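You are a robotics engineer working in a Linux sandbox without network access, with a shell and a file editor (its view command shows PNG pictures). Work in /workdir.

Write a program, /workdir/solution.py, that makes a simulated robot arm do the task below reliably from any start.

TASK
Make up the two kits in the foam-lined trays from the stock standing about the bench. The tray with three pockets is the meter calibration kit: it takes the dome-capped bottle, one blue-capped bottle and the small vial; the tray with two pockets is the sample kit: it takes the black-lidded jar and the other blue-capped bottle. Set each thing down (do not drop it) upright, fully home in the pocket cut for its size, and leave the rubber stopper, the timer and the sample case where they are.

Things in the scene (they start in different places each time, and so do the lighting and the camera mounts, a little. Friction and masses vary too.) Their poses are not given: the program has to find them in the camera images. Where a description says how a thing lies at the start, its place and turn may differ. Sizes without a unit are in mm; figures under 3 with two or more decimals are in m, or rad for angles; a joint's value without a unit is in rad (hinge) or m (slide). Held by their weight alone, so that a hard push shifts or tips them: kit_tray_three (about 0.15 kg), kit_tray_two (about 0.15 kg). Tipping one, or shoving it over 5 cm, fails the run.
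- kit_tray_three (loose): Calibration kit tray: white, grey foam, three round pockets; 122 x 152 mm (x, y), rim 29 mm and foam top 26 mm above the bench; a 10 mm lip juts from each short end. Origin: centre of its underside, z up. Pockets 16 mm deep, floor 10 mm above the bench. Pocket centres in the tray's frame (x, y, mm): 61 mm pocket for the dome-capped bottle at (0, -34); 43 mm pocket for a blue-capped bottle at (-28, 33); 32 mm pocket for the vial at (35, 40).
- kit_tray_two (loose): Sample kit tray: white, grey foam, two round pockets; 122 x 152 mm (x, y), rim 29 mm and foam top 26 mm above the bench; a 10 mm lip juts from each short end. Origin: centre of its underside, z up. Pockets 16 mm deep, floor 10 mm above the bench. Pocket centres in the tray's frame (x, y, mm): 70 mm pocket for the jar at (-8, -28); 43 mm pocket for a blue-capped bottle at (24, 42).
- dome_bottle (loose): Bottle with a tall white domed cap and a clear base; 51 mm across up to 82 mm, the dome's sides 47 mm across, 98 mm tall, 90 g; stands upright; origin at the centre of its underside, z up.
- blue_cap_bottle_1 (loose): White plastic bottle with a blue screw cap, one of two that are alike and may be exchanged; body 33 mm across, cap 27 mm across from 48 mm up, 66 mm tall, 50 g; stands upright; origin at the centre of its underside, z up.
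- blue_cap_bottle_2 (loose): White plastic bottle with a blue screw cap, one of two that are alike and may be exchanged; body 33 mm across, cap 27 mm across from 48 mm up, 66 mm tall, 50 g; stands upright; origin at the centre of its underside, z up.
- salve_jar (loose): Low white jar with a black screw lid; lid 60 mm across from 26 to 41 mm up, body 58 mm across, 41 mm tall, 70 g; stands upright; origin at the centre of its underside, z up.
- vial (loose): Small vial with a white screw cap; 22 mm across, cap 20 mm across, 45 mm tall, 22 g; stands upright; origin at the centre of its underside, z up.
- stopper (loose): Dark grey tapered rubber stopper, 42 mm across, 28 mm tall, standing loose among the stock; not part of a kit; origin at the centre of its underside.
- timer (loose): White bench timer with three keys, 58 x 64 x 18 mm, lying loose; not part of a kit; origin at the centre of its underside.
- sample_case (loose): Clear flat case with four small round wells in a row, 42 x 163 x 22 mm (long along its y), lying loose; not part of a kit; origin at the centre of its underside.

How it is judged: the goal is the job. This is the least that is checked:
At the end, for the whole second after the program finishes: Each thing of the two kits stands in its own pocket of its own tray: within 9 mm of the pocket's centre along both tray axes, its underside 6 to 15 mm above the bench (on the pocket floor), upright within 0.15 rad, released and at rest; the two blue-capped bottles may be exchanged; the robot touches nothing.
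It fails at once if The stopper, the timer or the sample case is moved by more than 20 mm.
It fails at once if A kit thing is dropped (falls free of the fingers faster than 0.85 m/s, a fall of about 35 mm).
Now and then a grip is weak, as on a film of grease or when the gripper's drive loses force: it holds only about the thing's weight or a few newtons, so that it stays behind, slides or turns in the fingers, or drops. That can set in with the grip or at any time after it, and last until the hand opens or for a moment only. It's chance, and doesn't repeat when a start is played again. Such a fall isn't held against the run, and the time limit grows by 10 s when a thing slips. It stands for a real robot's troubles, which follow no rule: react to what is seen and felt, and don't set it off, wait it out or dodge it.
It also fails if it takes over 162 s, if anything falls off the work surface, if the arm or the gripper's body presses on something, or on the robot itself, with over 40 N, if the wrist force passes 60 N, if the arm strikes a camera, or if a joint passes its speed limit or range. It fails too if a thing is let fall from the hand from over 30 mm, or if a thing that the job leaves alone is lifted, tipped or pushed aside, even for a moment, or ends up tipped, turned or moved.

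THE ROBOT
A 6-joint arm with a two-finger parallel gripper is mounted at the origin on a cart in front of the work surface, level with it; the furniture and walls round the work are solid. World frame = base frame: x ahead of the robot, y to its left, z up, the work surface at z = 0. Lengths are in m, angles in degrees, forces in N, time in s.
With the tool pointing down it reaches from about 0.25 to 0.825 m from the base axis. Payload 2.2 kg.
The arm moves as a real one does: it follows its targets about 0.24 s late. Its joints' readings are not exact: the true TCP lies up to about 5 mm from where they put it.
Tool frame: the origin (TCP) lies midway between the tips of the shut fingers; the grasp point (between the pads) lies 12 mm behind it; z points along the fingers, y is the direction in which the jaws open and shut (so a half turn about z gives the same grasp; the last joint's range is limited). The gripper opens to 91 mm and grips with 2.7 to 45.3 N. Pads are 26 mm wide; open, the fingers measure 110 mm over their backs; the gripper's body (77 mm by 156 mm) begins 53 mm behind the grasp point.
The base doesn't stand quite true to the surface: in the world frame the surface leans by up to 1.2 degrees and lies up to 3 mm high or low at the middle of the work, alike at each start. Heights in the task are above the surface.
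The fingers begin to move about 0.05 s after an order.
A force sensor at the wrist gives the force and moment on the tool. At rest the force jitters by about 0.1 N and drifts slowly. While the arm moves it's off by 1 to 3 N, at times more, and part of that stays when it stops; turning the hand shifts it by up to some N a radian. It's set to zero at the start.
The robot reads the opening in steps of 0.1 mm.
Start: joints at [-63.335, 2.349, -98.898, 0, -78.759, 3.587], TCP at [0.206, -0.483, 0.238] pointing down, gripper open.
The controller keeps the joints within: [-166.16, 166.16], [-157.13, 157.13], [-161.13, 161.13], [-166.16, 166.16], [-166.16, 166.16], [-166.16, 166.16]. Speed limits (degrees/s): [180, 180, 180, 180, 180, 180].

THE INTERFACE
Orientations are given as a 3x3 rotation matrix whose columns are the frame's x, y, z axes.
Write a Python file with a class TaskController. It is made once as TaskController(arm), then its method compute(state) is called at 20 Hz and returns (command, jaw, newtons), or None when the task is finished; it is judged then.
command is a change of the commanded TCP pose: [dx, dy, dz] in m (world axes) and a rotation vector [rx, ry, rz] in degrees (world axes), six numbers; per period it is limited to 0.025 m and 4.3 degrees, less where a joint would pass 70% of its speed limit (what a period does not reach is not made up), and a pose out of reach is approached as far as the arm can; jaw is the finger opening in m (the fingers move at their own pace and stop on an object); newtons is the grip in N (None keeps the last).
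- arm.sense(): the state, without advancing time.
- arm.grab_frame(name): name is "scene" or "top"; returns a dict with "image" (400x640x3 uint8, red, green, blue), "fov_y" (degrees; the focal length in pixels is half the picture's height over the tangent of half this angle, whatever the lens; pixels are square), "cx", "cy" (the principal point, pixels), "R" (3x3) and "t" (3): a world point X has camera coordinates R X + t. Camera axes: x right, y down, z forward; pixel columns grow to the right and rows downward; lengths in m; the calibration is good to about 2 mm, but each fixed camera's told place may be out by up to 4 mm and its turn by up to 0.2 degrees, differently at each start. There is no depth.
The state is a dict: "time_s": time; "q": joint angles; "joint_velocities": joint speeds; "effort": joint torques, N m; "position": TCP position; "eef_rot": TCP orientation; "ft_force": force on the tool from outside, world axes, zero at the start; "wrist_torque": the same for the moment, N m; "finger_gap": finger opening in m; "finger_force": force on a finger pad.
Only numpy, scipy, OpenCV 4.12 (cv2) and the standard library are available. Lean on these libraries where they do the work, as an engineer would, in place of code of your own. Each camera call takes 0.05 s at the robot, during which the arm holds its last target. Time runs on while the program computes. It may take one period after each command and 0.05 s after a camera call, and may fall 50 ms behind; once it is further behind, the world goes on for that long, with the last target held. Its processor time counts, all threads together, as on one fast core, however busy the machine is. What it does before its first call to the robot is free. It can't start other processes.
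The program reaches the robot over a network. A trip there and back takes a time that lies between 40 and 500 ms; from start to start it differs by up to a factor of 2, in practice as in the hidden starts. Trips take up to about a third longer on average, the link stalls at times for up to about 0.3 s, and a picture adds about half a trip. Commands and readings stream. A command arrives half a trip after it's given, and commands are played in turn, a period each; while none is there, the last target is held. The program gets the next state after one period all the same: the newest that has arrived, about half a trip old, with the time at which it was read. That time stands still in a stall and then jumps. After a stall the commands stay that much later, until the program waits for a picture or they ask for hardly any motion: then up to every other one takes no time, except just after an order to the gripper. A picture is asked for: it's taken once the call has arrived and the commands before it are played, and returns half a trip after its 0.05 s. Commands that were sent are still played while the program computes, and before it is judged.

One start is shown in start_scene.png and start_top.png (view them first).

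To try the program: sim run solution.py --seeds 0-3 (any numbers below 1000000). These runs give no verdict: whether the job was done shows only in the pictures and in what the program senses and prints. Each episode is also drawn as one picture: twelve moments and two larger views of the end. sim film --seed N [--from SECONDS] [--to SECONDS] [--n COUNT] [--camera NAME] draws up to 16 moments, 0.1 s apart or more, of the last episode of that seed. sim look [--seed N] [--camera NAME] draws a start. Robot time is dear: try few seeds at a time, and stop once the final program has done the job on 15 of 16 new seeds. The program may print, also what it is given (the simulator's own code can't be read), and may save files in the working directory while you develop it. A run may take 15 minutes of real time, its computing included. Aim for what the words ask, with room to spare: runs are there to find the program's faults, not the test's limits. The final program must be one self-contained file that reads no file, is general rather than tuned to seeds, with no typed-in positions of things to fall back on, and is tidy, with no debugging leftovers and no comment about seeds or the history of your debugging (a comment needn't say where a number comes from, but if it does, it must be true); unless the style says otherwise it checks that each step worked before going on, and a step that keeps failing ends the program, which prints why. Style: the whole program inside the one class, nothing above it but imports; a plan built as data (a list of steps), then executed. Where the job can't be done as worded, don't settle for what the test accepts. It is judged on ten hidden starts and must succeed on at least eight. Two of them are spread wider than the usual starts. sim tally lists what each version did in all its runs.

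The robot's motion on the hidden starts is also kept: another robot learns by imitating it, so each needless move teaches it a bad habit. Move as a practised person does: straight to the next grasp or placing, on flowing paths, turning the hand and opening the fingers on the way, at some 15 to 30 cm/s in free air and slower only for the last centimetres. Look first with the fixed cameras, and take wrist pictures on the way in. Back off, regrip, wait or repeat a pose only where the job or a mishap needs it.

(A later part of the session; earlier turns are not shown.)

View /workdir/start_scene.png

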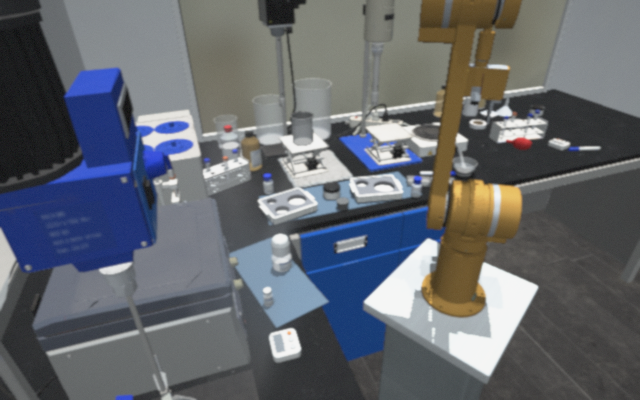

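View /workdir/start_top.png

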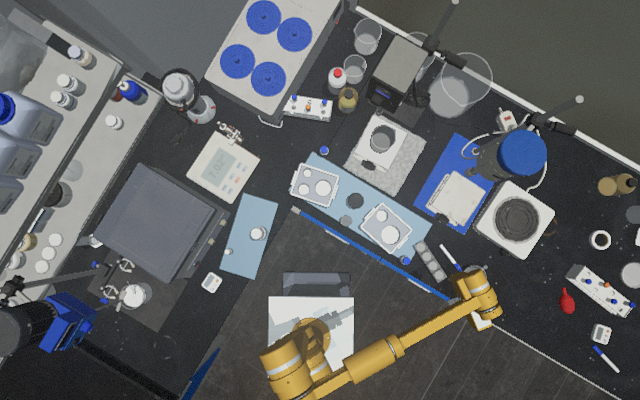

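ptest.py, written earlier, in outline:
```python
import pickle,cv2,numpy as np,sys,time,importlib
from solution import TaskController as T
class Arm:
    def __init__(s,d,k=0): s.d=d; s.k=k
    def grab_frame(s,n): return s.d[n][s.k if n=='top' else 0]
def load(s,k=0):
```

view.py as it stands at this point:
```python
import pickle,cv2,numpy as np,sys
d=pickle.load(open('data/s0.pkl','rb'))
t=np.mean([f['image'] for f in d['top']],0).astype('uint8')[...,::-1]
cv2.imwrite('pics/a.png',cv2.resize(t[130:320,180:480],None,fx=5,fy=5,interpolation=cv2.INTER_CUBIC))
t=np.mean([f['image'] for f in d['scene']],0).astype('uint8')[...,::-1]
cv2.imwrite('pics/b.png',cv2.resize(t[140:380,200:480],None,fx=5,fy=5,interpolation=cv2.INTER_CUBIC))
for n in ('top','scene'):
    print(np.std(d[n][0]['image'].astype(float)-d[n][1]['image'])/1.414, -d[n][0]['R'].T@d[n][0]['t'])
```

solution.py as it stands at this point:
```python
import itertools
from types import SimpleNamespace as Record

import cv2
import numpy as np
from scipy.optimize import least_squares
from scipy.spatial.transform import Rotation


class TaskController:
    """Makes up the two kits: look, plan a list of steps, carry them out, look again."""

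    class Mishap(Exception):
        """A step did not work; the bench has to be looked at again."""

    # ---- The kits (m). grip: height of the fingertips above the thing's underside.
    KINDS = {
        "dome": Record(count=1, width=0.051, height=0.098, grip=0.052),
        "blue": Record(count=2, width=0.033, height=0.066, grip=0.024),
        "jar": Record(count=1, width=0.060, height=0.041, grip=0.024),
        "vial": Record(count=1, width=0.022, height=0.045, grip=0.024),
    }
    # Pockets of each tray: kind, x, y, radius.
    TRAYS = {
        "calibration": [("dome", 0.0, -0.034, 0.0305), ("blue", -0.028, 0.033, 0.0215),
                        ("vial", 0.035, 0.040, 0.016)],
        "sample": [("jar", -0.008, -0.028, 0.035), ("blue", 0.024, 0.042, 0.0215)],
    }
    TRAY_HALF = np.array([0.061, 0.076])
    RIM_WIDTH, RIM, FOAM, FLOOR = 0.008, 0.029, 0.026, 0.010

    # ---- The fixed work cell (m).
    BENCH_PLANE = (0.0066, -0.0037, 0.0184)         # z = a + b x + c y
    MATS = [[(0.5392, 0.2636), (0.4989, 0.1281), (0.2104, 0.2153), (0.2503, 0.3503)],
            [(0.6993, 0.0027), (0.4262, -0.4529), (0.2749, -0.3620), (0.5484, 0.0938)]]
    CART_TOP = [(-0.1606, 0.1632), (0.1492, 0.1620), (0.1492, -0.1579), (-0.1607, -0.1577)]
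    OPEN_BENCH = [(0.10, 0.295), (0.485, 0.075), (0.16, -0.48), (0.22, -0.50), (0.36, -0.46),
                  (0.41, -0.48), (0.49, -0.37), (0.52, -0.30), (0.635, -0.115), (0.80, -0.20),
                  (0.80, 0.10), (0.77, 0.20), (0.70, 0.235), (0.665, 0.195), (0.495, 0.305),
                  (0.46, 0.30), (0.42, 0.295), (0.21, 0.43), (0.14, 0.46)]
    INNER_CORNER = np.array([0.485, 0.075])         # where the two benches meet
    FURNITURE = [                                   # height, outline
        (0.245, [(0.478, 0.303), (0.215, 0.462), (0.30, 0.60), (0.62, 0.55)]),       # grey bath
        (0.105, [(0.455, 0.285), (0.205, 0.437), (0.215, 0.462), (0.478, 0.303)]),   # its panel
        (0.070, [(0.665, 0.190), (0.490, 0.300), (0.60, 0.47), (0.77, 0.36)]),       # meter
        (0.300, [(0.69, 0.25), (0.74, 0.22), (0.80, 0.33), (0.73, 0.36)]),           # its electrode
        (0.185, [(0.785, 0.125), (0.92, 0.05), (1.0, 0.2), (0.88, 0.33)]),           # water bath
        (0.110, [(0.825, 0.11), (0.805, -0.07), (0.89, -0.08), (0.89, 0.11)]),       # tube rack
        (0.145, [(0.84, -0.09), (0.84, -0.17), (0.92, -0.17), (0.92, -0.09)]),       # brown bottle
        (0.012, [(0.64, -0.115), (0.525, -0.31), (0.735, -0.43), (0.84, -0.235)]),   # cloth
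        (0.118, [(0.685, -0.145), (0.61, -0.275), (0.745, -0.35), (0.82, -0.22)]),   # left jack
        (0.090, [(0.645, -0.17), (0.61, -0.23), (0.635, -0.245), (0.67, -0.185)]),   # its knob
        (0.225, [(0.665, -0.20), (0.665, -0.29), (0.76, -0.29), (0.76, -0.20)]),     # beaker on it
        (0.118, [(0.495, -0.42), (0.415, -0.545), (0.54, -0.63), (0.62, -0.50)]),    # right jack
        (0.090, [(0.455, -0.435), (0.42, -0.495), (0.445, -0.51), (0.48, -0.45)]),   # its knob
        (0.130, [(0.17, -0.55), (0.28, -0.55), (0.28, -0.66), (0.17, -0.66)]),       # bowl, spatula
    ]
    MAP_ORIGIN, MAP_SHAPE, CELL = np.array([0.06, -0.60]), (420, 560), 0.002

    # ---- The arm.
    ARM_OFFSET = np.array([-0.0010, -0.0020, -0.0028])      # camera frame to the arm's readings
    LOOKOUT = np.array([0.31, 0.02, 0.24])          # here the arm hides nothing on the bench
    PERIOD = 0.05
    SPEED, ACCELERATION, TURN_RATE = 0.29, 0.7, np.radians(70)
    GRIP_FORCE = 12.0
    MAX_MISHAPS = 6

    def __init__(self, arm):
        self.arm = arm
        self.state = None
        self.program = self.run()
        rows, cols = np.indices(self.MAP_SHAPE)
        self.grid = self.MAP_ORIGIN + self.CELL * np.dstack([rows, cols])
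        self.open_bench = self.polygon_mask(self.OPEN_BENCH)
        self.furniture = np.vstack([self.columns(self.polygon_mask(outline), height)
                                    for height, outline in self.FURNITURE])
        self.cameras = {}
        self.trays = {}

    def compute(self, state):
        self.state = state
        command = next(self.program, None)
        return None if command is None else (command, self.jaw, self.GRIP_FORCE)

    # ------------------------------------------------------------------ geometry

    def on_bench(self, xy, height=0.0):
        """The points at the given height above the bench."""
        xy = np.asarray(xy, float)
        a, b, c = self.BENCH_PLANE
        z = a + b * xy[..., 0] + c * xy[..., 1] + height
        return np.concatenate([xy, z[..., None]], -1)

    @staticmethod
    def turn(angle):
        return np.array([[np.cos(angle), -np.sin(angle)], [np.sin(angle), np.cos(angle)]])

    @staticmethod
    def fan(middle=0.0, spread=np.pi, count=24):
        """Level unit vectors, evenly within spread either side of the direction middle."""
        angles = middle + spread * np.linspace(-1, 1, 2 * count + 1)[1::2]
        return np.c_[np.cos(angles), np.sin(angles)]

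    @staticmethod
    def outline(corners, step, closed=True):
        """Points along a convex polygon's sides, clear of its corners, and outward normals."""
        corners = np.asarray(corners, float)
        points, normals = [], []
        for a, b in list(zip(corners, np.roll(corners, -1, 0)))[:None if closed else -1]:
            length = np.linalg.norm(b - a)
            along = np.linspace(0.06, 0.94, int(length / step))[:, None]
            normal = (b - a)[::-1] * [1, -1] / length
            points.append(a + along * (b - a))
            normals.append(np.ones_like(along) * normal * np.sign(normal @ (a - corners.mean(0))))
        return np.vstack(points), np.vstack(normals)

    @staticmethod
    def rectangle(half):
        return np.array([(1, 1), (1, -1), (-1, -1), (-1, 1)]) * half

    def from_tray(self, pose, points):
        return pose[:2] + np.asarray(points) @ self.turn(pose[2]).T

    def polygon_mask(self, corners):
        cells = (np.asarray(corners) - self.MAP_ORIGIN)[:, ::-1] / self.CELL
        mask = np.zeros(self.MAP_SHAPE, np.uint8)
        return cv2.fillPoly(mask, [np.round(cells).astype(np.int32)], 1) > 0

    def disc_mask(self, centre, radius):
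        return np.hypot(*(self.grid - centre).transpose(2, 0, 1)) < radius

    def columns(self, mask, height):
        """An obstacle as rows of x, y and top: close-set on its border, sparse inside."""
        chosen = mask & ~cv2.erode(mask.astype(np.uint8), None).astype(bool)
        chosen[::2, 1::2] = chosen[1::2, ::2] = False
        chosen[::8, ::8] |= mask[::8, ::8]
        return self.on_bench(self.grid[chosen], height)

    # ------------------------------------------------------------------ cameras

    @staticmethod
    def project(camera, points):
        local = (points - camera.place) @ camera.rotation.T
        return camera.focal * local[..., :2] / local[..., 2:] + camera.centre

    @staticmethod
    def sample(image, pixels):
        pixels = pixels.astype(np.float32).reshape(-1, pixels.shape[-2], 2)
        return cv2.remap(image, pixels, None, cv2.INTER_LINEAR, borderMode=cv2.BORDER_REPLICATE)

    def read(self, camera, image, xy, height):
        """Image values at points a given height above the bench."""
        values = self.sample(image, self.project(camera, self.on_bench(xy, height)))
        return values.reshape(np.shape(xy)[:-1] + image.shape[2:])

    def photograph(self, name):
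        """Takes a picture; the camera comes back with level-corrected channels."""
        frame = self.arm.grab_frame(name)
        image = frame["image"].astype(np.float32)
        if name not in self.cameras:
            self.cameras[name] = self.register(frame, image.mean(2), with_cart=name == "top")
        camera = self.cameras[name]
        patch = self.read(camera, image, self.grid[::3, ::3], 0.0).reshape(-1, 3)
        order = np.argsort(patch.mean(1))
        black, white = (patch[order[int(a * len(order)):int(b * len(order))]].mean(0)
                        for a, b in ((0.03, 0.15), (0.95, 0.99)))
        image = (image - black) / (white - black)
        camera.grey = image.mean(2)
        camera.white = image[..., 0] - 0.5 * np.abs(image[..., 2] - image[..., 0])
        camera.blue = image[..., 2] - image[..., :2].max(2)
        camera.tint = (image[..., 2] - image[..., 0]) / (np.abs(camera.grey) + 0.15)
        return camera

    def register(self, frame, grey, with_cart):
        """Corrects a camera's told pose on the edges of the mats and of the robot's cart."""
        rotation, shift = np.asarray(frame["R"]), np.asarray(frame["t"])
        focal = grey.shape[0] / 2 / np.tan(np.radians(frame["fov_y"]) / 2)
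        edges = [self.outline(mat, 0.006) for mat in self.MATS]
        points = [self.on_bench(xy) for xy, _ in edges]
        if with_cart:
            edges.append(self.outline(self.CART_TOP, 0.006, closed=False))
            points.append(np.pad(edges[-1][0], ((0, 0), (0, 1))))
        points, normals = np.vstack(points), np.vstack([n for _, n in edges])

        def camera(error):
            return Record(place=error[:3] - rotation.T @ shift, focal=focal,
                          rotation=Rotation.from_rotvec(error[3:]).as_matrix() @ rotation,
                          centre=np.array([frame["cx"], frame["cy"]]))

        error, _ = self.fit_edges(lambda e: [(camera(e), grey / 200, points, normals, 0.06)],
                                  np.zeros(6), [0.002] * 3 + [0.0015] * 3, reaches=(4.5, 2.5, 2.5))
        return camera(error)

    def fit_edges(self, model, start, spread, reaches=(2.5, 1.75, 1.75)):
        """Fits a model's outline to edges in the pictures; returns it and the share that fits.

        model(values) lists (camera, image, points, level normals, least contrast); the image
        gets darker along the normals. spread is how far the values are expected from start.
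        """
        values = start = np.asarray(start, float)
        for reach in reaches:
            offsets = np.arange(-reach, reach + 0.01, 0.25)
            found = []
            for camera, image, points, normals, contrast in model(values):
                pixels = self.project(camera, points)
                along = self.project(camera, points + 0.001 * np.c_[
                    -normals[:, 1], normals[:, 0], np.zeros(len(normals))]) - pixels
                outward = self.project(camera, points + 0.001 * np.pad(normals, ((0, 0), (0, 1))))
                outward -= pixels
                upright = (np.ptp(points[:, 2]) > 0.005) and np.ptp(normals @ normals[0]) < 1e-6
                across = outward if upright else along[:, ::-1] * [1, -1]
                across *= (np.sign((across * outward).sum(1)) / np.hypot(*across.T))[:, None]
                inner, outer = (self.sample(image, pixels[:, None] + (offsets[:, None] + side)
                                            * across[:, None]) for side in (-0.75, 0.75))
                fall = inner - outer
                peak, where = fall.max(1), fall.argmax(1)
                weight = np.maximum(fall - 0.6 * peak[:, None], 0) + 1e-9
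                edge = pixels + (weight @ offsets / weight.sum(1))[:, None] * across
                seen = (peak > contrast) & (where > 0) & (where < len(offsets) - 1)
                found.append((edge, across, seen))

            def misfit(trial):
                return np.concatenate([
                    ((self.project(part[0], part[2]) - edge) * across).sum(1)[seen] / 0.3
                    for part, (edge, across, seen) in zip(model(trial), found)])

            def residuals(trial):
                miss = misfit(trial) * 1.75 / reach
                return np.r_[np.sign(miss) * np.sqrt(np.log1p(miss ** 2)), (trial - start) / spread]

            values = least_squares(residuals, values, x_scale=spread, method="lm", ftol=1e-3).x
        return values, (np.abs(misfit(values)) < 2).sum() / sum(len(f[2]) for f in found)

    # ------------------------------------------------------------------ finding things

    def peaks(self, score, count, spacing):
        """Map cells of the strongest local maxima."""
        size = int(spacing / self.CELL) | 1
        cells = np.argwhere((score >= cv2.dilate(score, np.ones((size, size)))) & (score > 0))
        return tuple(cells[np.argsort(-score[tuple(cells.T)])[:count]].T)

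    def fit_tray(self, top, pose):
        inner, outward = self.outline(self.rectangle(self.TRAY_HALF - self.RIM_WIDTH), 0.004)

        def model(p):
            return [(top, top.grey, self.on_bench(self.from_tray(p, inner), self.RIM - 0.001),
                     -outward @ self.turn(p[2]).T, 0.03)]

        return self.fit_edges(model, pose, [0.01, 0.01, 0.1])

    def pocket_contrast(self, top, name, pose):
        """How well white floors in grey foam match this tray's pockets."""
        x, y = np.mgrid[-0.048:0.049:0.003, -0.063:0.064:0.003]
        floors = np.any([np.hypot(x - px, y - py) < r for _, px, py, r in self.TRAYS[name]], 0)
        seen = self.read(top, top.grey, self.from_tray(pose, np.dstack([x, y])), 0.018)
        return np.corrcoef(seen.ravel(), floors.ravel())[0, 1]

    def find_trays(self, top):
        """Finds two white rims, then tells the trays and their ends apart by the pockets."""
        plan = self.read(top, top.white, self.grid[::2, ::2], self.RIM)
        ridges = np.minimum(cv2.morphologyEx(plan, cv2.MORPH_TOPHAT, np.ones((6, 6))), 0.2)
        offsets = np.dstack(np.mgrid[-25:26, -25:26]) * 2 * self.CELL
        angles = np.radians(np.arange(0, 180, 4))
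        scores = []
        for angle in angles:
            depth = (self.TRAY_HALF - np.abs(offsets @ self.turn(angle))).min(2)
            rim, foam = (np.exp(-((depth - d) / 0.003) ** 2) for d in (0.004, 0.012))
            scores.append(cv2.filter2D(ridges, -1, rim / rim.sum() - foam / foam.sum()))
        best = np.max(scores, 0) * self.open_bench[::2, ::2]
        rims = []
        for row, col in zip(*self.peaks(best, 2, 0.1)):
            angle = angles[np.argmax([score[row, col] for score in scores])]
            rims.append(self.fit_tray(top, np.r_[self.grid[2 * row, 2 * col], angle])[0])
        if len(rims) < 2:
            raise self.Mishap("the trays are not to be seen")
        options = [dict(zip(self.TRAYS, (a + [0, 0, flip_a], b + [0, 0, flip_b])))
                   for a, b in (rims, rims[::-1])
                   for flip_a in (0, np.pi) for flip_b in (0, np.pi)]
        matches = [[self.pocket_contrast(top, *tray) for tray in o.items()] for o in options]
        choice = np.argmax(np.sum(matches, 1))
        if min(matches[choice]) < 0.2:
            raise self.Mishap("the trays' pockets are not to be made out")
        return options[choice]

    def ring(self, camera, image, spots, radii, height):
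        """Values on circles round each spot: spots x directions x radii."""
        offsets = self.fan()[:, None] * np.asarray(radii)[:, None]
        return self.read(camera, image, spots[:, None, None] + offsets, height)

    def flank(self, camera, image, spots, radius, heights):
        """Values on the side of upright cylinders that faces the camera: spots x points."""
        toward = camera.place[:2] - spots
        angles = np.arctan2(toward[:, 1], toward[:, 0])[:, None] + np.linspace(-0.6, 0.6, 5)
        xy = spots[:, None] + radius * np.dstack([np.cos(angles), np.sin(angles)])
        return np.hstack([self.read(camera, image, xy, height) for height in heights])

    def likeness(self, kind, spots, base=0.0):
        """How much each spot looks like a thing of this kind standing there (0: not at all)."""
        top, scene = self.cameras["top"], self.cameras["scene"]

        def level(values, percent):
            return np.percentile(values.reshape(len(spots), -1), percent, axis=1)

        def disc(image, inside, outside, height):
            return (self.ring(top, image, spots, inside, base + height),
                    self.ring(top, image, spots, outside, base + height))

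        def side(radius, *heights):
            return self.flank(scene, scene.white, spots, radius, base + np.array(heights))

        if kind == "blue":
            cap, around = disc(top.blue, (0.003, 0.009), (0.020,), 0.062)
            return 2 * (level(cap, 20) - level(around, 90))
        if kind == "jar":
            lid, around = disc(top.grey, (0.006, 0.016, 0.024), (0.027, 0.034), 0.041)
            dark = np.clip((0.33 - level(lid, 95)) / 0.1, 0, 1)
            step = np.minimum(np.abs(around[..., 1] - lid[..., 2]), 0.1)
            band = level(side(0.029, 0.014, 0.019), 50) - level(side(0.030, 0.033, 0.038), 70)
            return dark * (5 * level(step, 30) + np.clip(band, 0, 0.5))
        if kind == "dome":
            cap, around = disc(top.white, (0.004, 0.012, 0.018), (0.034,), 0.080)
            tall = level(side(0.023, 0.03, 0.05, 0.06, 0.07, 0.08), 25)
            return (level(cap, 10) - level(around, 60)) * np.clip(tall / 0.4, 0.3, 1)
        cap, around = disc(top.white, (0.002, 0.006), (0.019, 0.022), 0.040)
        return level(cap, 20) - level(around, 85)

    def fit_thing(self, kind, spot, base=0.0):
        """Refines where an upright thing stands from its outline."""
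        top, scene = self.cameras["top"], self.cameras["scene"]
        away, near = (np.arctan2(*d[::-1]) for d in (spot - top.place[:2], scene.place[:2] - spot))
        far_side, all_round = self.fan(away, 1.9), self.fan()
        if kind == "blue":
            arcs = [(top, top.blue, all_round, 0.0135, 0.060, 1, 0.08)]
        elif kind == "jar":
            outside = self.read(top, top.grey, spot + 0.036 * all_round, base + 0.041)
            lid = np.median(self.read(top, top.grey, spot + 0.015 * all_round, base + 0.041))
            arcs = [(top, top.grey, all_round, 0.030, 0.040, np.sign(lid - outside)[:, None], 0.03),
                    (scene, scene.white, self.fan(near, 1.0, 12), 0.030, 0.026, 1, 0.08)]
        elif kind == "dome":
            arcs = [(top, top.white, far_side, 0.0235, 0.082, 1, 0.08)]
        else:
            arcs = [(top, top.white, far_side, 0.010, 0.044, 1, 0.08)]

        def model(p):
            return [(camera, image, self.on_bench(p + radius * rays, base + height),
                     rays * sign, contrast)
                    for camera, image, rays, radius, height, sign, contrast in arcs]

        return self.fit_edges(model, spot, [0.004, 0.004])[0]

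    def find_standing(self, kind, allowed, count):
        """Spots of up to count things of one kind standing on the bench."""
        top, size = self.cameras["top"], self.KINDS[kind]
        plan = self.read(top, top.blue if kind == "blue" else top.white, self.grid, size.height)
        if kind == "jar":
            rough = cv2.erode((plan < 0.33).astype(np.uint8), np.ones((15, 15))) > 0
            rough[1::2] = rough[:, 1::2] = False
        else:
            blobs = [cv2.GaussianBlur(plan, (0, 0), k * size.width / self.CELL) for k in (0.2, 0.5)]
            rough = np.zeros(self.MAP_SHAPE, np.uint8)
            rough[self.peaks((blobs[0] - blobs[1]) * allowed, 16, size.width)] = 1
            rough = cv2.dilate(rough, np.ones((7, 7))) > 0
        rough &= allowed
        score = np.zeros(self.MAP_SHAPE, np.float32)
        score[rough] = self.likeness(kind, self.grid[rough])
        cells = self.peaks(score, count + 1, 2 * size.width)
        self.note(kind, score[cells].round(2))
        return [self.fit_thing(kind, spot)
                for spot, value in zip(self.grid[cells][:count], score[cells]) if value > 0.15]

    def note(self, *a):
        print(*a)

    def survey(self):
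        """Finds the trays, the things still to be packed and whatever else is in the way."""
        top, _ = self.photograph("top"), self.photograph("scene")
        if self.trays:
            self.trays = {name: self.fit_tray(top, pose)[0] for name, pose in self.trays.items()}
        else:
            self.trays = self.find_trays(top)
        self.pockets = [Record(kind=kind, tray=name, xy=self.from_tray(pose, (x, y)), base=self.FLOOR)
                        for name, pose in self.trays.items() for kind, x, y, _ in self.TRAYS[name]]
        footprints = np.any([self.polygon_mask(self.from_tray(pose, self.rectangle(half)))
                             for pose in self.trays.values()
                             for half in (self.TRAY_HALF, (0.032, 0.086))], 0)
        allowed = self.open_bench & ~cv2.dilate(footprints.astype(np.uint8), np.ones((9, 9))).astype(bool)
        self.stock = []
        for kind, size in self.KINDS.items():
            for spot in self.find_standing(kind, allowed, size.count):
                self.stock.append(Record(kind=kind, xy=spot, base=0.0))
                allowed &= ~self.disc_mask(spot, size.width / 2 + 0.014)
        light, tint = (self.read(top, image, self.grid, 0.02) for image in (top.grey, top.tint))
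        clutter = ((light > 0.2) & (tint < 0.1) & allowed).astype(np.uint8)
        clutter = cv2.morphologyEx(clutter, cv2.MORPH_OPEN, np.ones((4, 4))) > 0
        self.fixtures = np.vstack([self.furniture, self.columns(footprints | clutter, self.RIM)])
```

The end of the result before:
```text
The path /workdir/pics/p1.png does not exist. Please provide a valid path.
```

```bash
cd /workdir; python3 - <<'E'
s=open('solution.py').read()
a=s.index("                upright = "); b=s.index("                across *= ")
s=s[:a]+"                across = along[:, ::-1] * [1, -1]\n"+s[b:]
s+="\n    def run(self):\n        yield\n"
open('solution.py','w').write(s)
E
OMP_NUM_THREADS=1 python3 ptest.py 0 24
```

View /workdir/pics/p0.png

View /workdir/pics/p1.png

```text
Traceback (most recent call last):
  File "/workdir/ptest.py", line 23, in <module>
    try: c.survey()
         ~~~~~~~~^^
  File "/workdir/solution.py", line 388, in survey
    for spot in self.find_standing(kind, allowed, size.count):
                ~~~~~~~~~~~~~~~~~~^^^^^^^^^^^^^^^^^^^^^^^^^^^
  File "/workdir/solution.py", line 364, in find_standing
    score[rough] = self.likeness(kind, self.grid[rough])
                   ~~~~~~~~~~~~~^^^^^^^^^^^^^^^^^^^^^^^^
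  File "/workdir/solution.py", line 314, in likeness
    lid, around = disc(top.grey, (0.006, 0.016, 0.024), (0.027, 0.034), 0.041)
                  ~~~~^^^^^^^^^^^^^^^^^^^^^^^^^^^^^^^^^^^^^^^^^^^^^^^^^^^^^^^^
  File "/workdir/solution.py", line 304, in disc
    return (self.ring(top, image, spots, inside, base + height),
            ~~~~~~~~~^^^^^^^^^^^^^^^^^^^^^^^^^^^^^^^^^^^^^^^^^^
  File "/workdir/solution.py", line 287, in ring
    return self.read(camera, image, spots[:, None, None] + offsets, height)
           ~~~~~~~~~^^^^^^^^^^^^^^^^^^^^^^^^^^^^^^^^^^^^^^^^^^^^^^^^^^^^^^^
  File "/workdir/solution.py", line 153, in read
    values = self.sample(image, self.project(camera, self.on_bench(xy, height)))
  File "/workdir/solution.py", line 149, in sample
    return cv2.remap(image, pixels, None, cv2.INTER_LINEAR, borderMode=cv2.BORDER_REPLICATE)
           ~~~~~~~~~^^^^^^^^^^^^^^^^^^^^^^^^^^^^^^^^^^^^^^^^^^^^^^^^^^^^^^^^^^^^^^^^^^^^^^^^
cv2.error: OpenCV(4.12.0) /io/opencv/modules/imgproc/src/imgwarp.cpp:1713: error: (-215:Assertion failed) dst.cols < SHRT_MAX && dst.rows < SHRT_MAX && src.cols < SHRT_MAX && src.rows < SHRT_MAX in function 'remap'
```

```text
The path /workdir/pics/p0.png does not exist. Please provide a valid path.
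```

```text
The path /workdir/pics/p1.png does not exist. Please provide a valid path.
```

```bash
cd /workdir; sed -i 's/reshape(-1, pixels.shape\[-2\], 2)/reshape(len(pixels), -1, 2)/' solution.py; OMP_NUM_THREADS=1 python3 ptest.py 0 24
```

View /workdir/pics/p0.png

View /workdir/pics/p1.png

```text
0 1.44 5 [0.89, 0.9] dome [0.38 0.33] blue [1.24 1.19 0.17] jar [1. 1.] vial [0.53 0.39]
1 1.50 5 [0.78, 0.86] dome [0.41 0.37] blue [1.32 1.24 0.12] jar [1. 1.] vial [0.61 0.52]
2 1.44 5 [0.75, 0.87] dome [0.77 0.56] blue [1.24 1.23 0.2 ] jar [1. 1.] vial [0.55 0.27]
3 FAIL the trays' pockets are not to be made out
4 FAIL the trays' pockets are not to be made out
5 1.56 5 [0.24, 0.87] dome [0.24 0.23] blue [1.33 1.32 0.15] jar [0.95 0.61] vial [0.56 0.35]
6 FAIL the trays' pockets are not to be made out
7 1.41 5 [0.88, 0.91] dome [0.3  0.25] blue [1.4  1.31 0.15] jar [0.96 0.62] vial [0.53 0.52]
8 1.42 3 [0.23, 0.38] dome [0.33 0.23] blue [0.1  0.08 0.05] jar [1. 1.] vial [0.49 0.36]
9 FAIL the trays' pockets are not to be made out
10 1.39 5 [0.86, 0.86] dome [0.36 0.28] blue [1.26 1.2  0.12] jar [1. 1.] vial [0.58 0.49]
11 FAIL the trays' pockets are not to be made out
12 1.34 5 [0.92, 0.91] dome [0.32 0.23] blue [1.41 1.4  0.18] jar [0.99 0.63] vial [0.42 0.35]
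13 1.44 5 [0.89, 0.91] dome [0.33 0.22] blue [1.31 1.21 0.17] jar [1.   0.61] vial [0.96 0.48]
14 1.36 5 [0.78, 0.91] dome [0.42 0.24] blue [1.23 1.17 0.14] jar [1. 1.] vial [0.51 0.47]
15 FAIL the trays' pockets are not to be made out
16 1.35 5 [0.8, 0.76] dome [0.36 0.17] blue [1.44 1.41 0.13] jar [1. 1.] vial [0.54 0.48]
17 FAIL the trays' pockets are not to be made out
18 1.32 5 [0.9, 0.92] dome [0.35 0.33] blue [1.28 1.2  0.16] jar [1. 1.] vial [0.57 0.3 ]
19 1.32 5 [0.87, 0.89] dome [0.32 0.31] blue [1.33 1.24 0.12] jar [1. 1.] vial [0.92 0.48]
20 1.34 5 [0.7, 0.73] dome [0.84 0.28] blue [1.2  1.17 0.1 ] jar [1. 1.] vial [0.58 0.25]
21 1.32 5 [0.79, 0.74] dome [0.34 0.26] blue [1.34 1.29 0.14] jar [0.99 0.64] vial [0.89 0.31]
22 1.31 5 [0.24, 0.87] dome [0.29 0.28] blue [1.4  1.28 0.15] jar [1. 1.] vial [0.43 0.24]
23 1.31 5 [0.5, 0.65] dome [0.76 0.29] blue [1.23 1.17 0.13] jar [1. 1.] vial [0.68 0.5 ]
```

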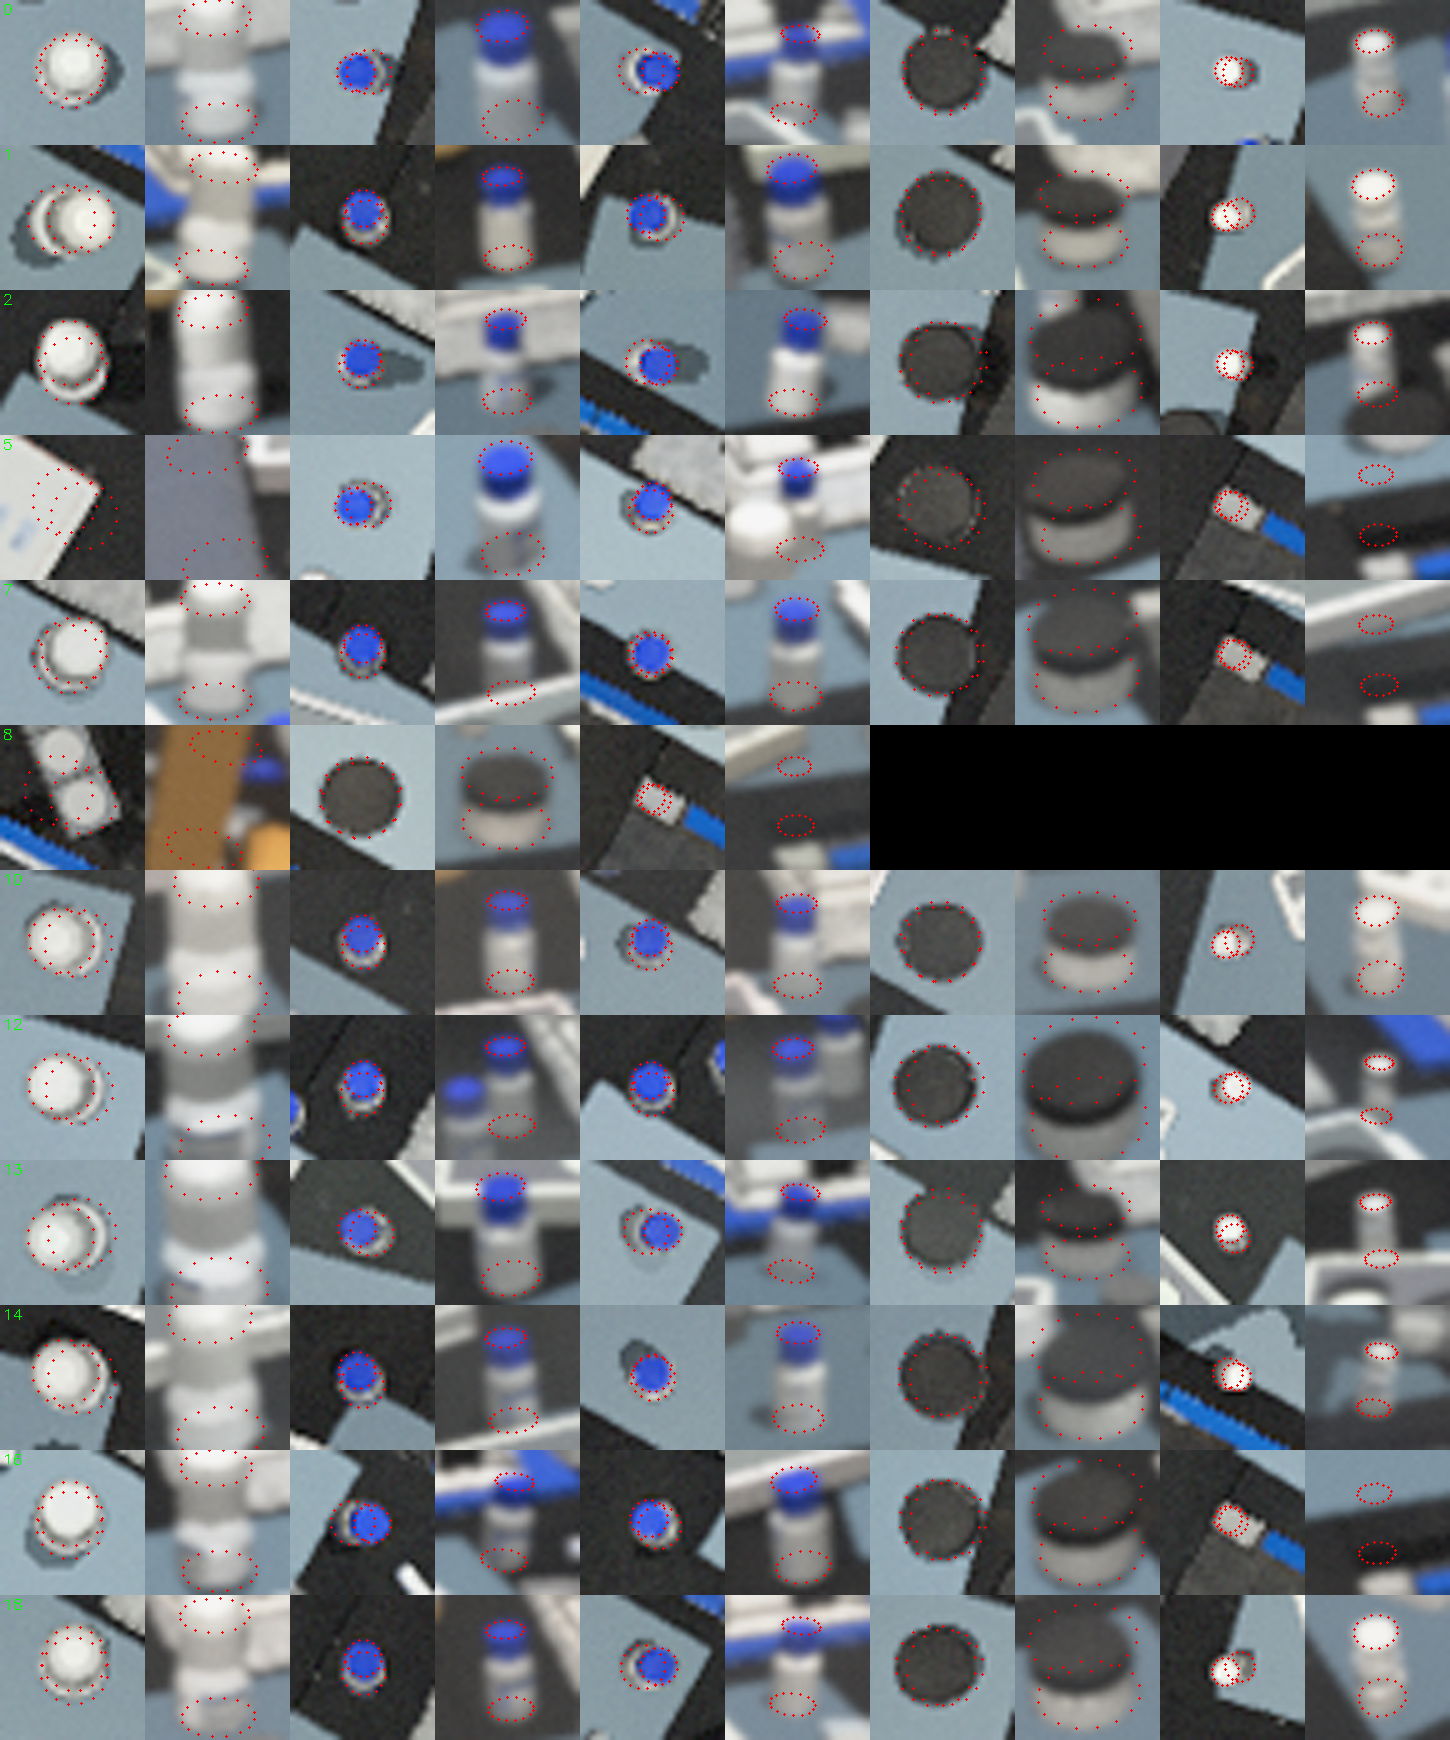

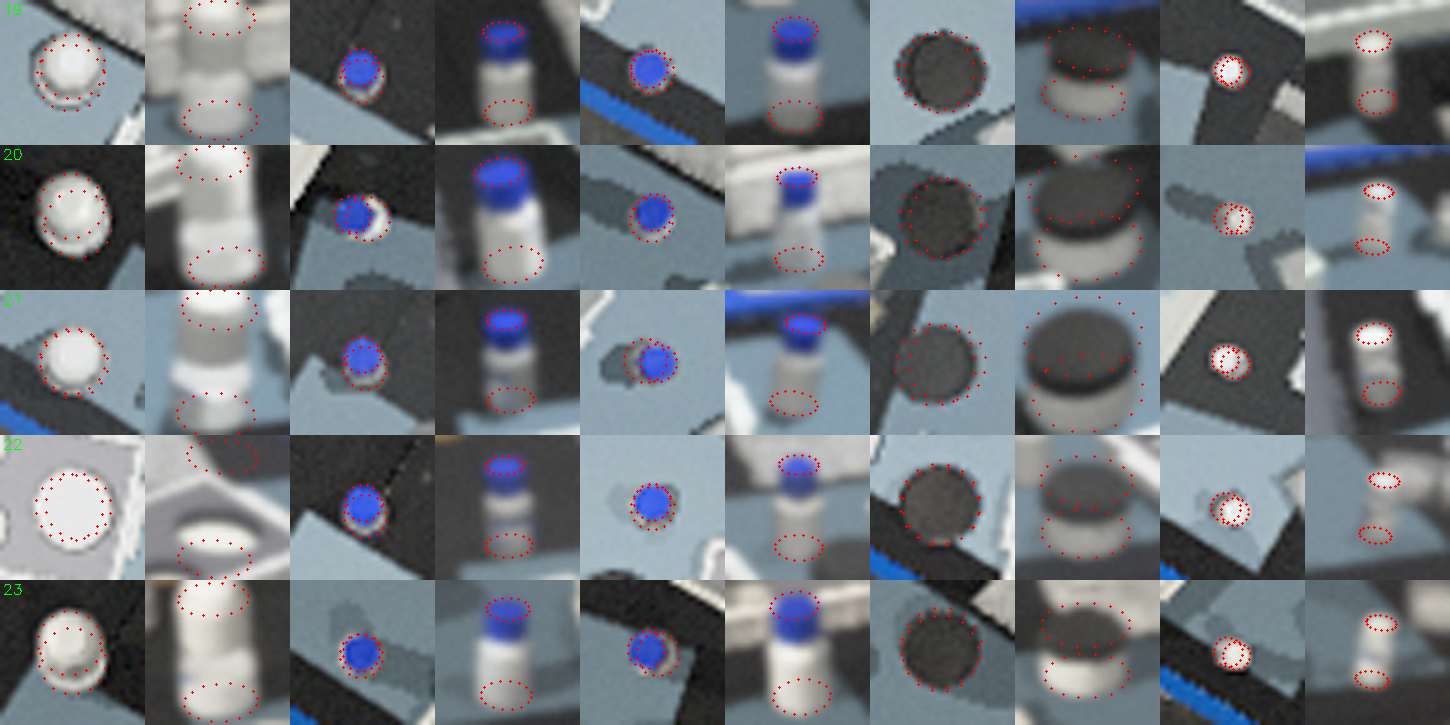

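```bash
cd /workdir; python3 - <<'E'
s=open('solution.py').read()
s=s.replace('''        camera.tint = (image[..., 2] - image[..., 0]) / (np.abs(camera.grey) + 0.15)
''','''        tint = (image[..., 2] - image[..., 0]) / (np.abs(camera.grey) + 0.15)
        mat_tint = np.median(self.read(camera, tint, self.grid[self.mats][None, ::9], 0.0))
        camera.pale = camera.grey * np.clip(2.3 - 3 * tint / mat_tint, 0, 1)
''')
s=s.replace('''        self.furniture = np''','''        self.mats = np.any([self.polygon_mask(mat) for mat in self.MATS], 0)
        self.furniture = np''')
s=s.replace("(0.10, 0.295), (0.485, 0.075), (0.16, -0.48), (0.22, -0.50)","(0.10, 0.298), (0.497, 0.068), (0.175, -0.475), (0.22, -0.50)")
s=s.replace("INNER_CORNER = np.array([0.485, 0.075])","INNER_CORNER = np.array([0.497, 0.068])")
a=s.index("        plan = self.read(top, top.white, self.grid[::2, ::2]"); b=s.index("        best = np.max(scores")
s=s[:a]+'''        plan = self.read(top, top.pale, self.grid[::2, ::2], self.RIM)
        plan = np.clip(plan / 0.4, 0, 1) + plan
        offsets = np.dstack(np.mgrid[-28:29, -28:29]) * 2 * self.CELL
        angles = np.radians(np.arange(0, 180, 4))
        scores = []
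        for angle in angles:
            depth = (self.TRAY_HALF - np.abs(offsets @ self.turn(angle))).min(2)
            rim, beyond = (np.exp(-((depth - d) / 0.004) ** 2) for d in (0.004, -0.006))
            body = depth > 0
            scores.append(cv2.filter2D(plan, -1, rim / rim.sum() + 0.5 * body / body.sum()
                                       - 1.5 * beyond / beyond.sum()))
'''+s[b:]
s=s.replace("best = np.max(scores, 0) * self.open_bench[::2, ::2]","best = np.max(scores, 0) * (self.elbow_room(self.open_bench) > 0.025)[::2, ::2]")
s=s.replace('''    def columns(self''','''    def elbow_room(self, mask):
        """Distance from each map cell to the nearest one outside the mask."""
        return cv2.distanceTransform(mask.astype(np.uint8), cv2.DIST_L2, 5) * self.CELL

    def columns(self''')
s=s.replace('''            cap, around = disc(top.white, (0.004, 0.012, 0.018), (0.034,), 0.080)
            tall = level(side(0.023, 0.03, 0.05, 0.06, 0.07, 0.08), 25)
            return (level(cap, 10) - level(around, 60)) * np.clip(tall / 0.4, 0.3, 1)
        cap, around = disc(top.white, (0.002, 0.006), (0.019, 0.022), 0.040)
        return level(cap, 20) - level(around, 85)''','''            cap, around = disc(top.pale, (0.004, 0.011, 0.017), (0.034,), 0.080)
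            tall = level(side(0.022, 0.03, 0.05, 0.06, 0.07, 0.08), 25)
            return (level(cap, 10) - level(around, 65)) * np.clip(tall / 0.35, 0.3, 1)
        cap, around = disc(top.pale, (0.002, 0.006), (0.019, 0.022), 0.040)
        tall = level(side(0.010, 0.02, 0.03, 0.04), 40)
        return (level(cap, 20) - level(around, 85)) * np.clip(tall / 0.3, 0.5, 1)''')
s=s.replace("return self.flank(scene, scene.white,","return self.flank(scene, scene.pale,")
s=s.replace('''top.blue if kind == "blue" else top.white, self.grid, size.height)
''','''{"blue": top.blue, "jar": top.grey}.get(kind, top.pale), self.grid,
                         size.height)
        allowed = self.elbow_room(allowed) > 0.25 * size.width
''')
s=s.replace('''        light, tint = (self.read(top, image, self.grid, 0.02) for image in (top.grey, top.tint))
        clutter = ((light > 0.2) & (tint < 0.1) & allowed).astype(np.uint8)
''','''        clutter = ((self.read(top, top.pale, self.grid, 0.02) > 0.2) & allowed).astype(np.uint8)
''')
s=s.replace("allowed = self.open_bench & ~cv2.dilate(footprints.astype(np.uint8), np.ones((9, 9))).astype(bool)","allowed = self.open_bench & (self.elbow_room(~footprints) > 0.003)")
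open('solution.py','w').write(s)
E
OMP_NUM_THREADS=1 python3 ptest.py 0 24
python3 - <<'E'
from ptest import *
ims=[]
for s in (6,8,20,23):
    c=load(s); c.survey(); t=c.cameras['top']; ims.append(np.clip(c.read(t,t.pale,c.grid,.03)[::-1,::-1]*255,0,255))
cv2.imwrite('pics/a.png',cv2.resize(np.vstack([np.hstack(ims[:2]),np.hstack(ims[2:])]),None,fx=1.5,fy=1.5))
E
ls looks | wc -l
```

View /workdir/pics/a.png

```text
0 1.63 5 [0.75, 0.9] dome [0.86 0.44] blue [1.24 1.19 0.01] jar [1. 1.] vial [1.04 0.23]
1 1.69 5 [0.82, 0.91] dome [0.86 0.49] blue [1.32 1.24 0.  ] jar [1. 1.] vial [0.95 0.26]
2 1.89 5 [0.75, 0.87] dome [0.82 0.6 ] blue [1.24 1.23 0.01] jar [1. 1.] vial [1.03 0.25]
3 1.93 5 [0.84, 0.77] dome [0.83 0.37] blue [1.23 1.21 0.01] jar [0.95 0.68] vial [1.   0.16]
4 1.77 5 [0.79, 0.88] dome [0.95 0.32] blue [1.27 1.23 0.01] jar [1.   0.64] vial [0.95 0.28]
5 1.84 5 [0.81, 0.87] dome [0.94 0.23] blue [1.33 1.32 0.  ] jar [0.95 0.61] vial [0.98 0.27]
6 1.89 5 [0.86, 0.85] dome [0.8  0.36] blue [1.3  1.21 0.02] jar [0.9  0.58] vial [1.   0.39]
7 1.70 5 [0.88, 0.91] dome [0.88 0.3 ] blue [1.4  1.31 0.01] jar [0.97 0.62] vial [0.56 0.17]
8 1.66 5 [0.64, 0.75] dome [0.75 0.4 ] blue [1.4  1.31 0.  ] jar [1. 1.] vial [1.01 0.21]
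9 1.93 5 [0.76, 0.76] dome [0.84 0.5 ] blue [1.4  1.27 0.01] jar [1. 1.] vial [0.99 0.29]
10 1.86 5 [0.86, 0.86] dome [0.82 0.38] blue [1.26 1.2  0.  ] jar [1. 1.] vial [0.97 0.24]
11 1.67 5 [0.81, 0.82] dome [0.87 0.54] blue [1.34 1.2  0.  ] jar [1. 1.] vial [0.99 0.29]
12 1.88 5 [0.78, 0.91] dome [0.91 0.19] blue [1.41 1.4  0.  ] jar [0.99 0.63] vial [1.01 0.35]
13 2.01 5 [0.89, 0.91] dome [0.81 0.3 ] blue [1.31 1.21 0.01] jar [1.   0.62] vial [0.95 0.2 ]
14 1.98 5 [0.78, 0.91] dome [0.83 0.44] blue [1.23 1.17 0.  ] jar [1. 1.] vial [1.02 0.23]
15 2.01 5 [0.8, 0.73] dome [0.96 0.21] blue [1.32 1.24 0.  ] jar [1.  0.6] vial [1.01 0.32]
16 2.05 5 [0.87, 0.81] dome [0.95 0.17] blue [1.44 1.41 0.01] jar [1. 1.] vial [1.02 0.24]
17 2.01 5 [0.85, 0.91] dome [0.75 0.45] blue [1.37 1.21 0.  ] jar [1. 1.] vial [1.02 0.3 ]
18 1.93 5 [0.9, 0.84] dome [0.86 0.44] blue [1.28 1.2  0.  ] jar [1. 1.] vial [0.99 0.2 ]
19 2.19 5 [0.84, 0.89] dome [0.83 0.41] blue [1.33 1.24 0.02] jar [1. 1.] vial [0.93 0.27]
20 2.00 5 [0.7, 0.73] dome [0.88 0.28] blue [1.2  1.17 0.01] jar [1. 1.] vial [0.91 0.16]
21 2.06 5 [0.79, 0.74] dome [0.87 0.44] blue [1.34 1.29 0.  ] jar [0.99 0.64] vial [0.89 0.31]
22 2.03 5 [0.87, 0.87] dome [0.93 0.28] blue [1.4  1.28 0.  ] jar [1. 1.] vial [1.01 0.21]
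23 1.63 5 [0.5, 0.65] dome [0.81 0.19] blue [1.23 1.17] jar [1. 1.] vial [1.03 0.2 ]
92
[ WARN:0@9.076] global loadsave.cpp:1063 imwrite_ Unsupported depth image for selected encoder is fallbacked to CV_8U.
```

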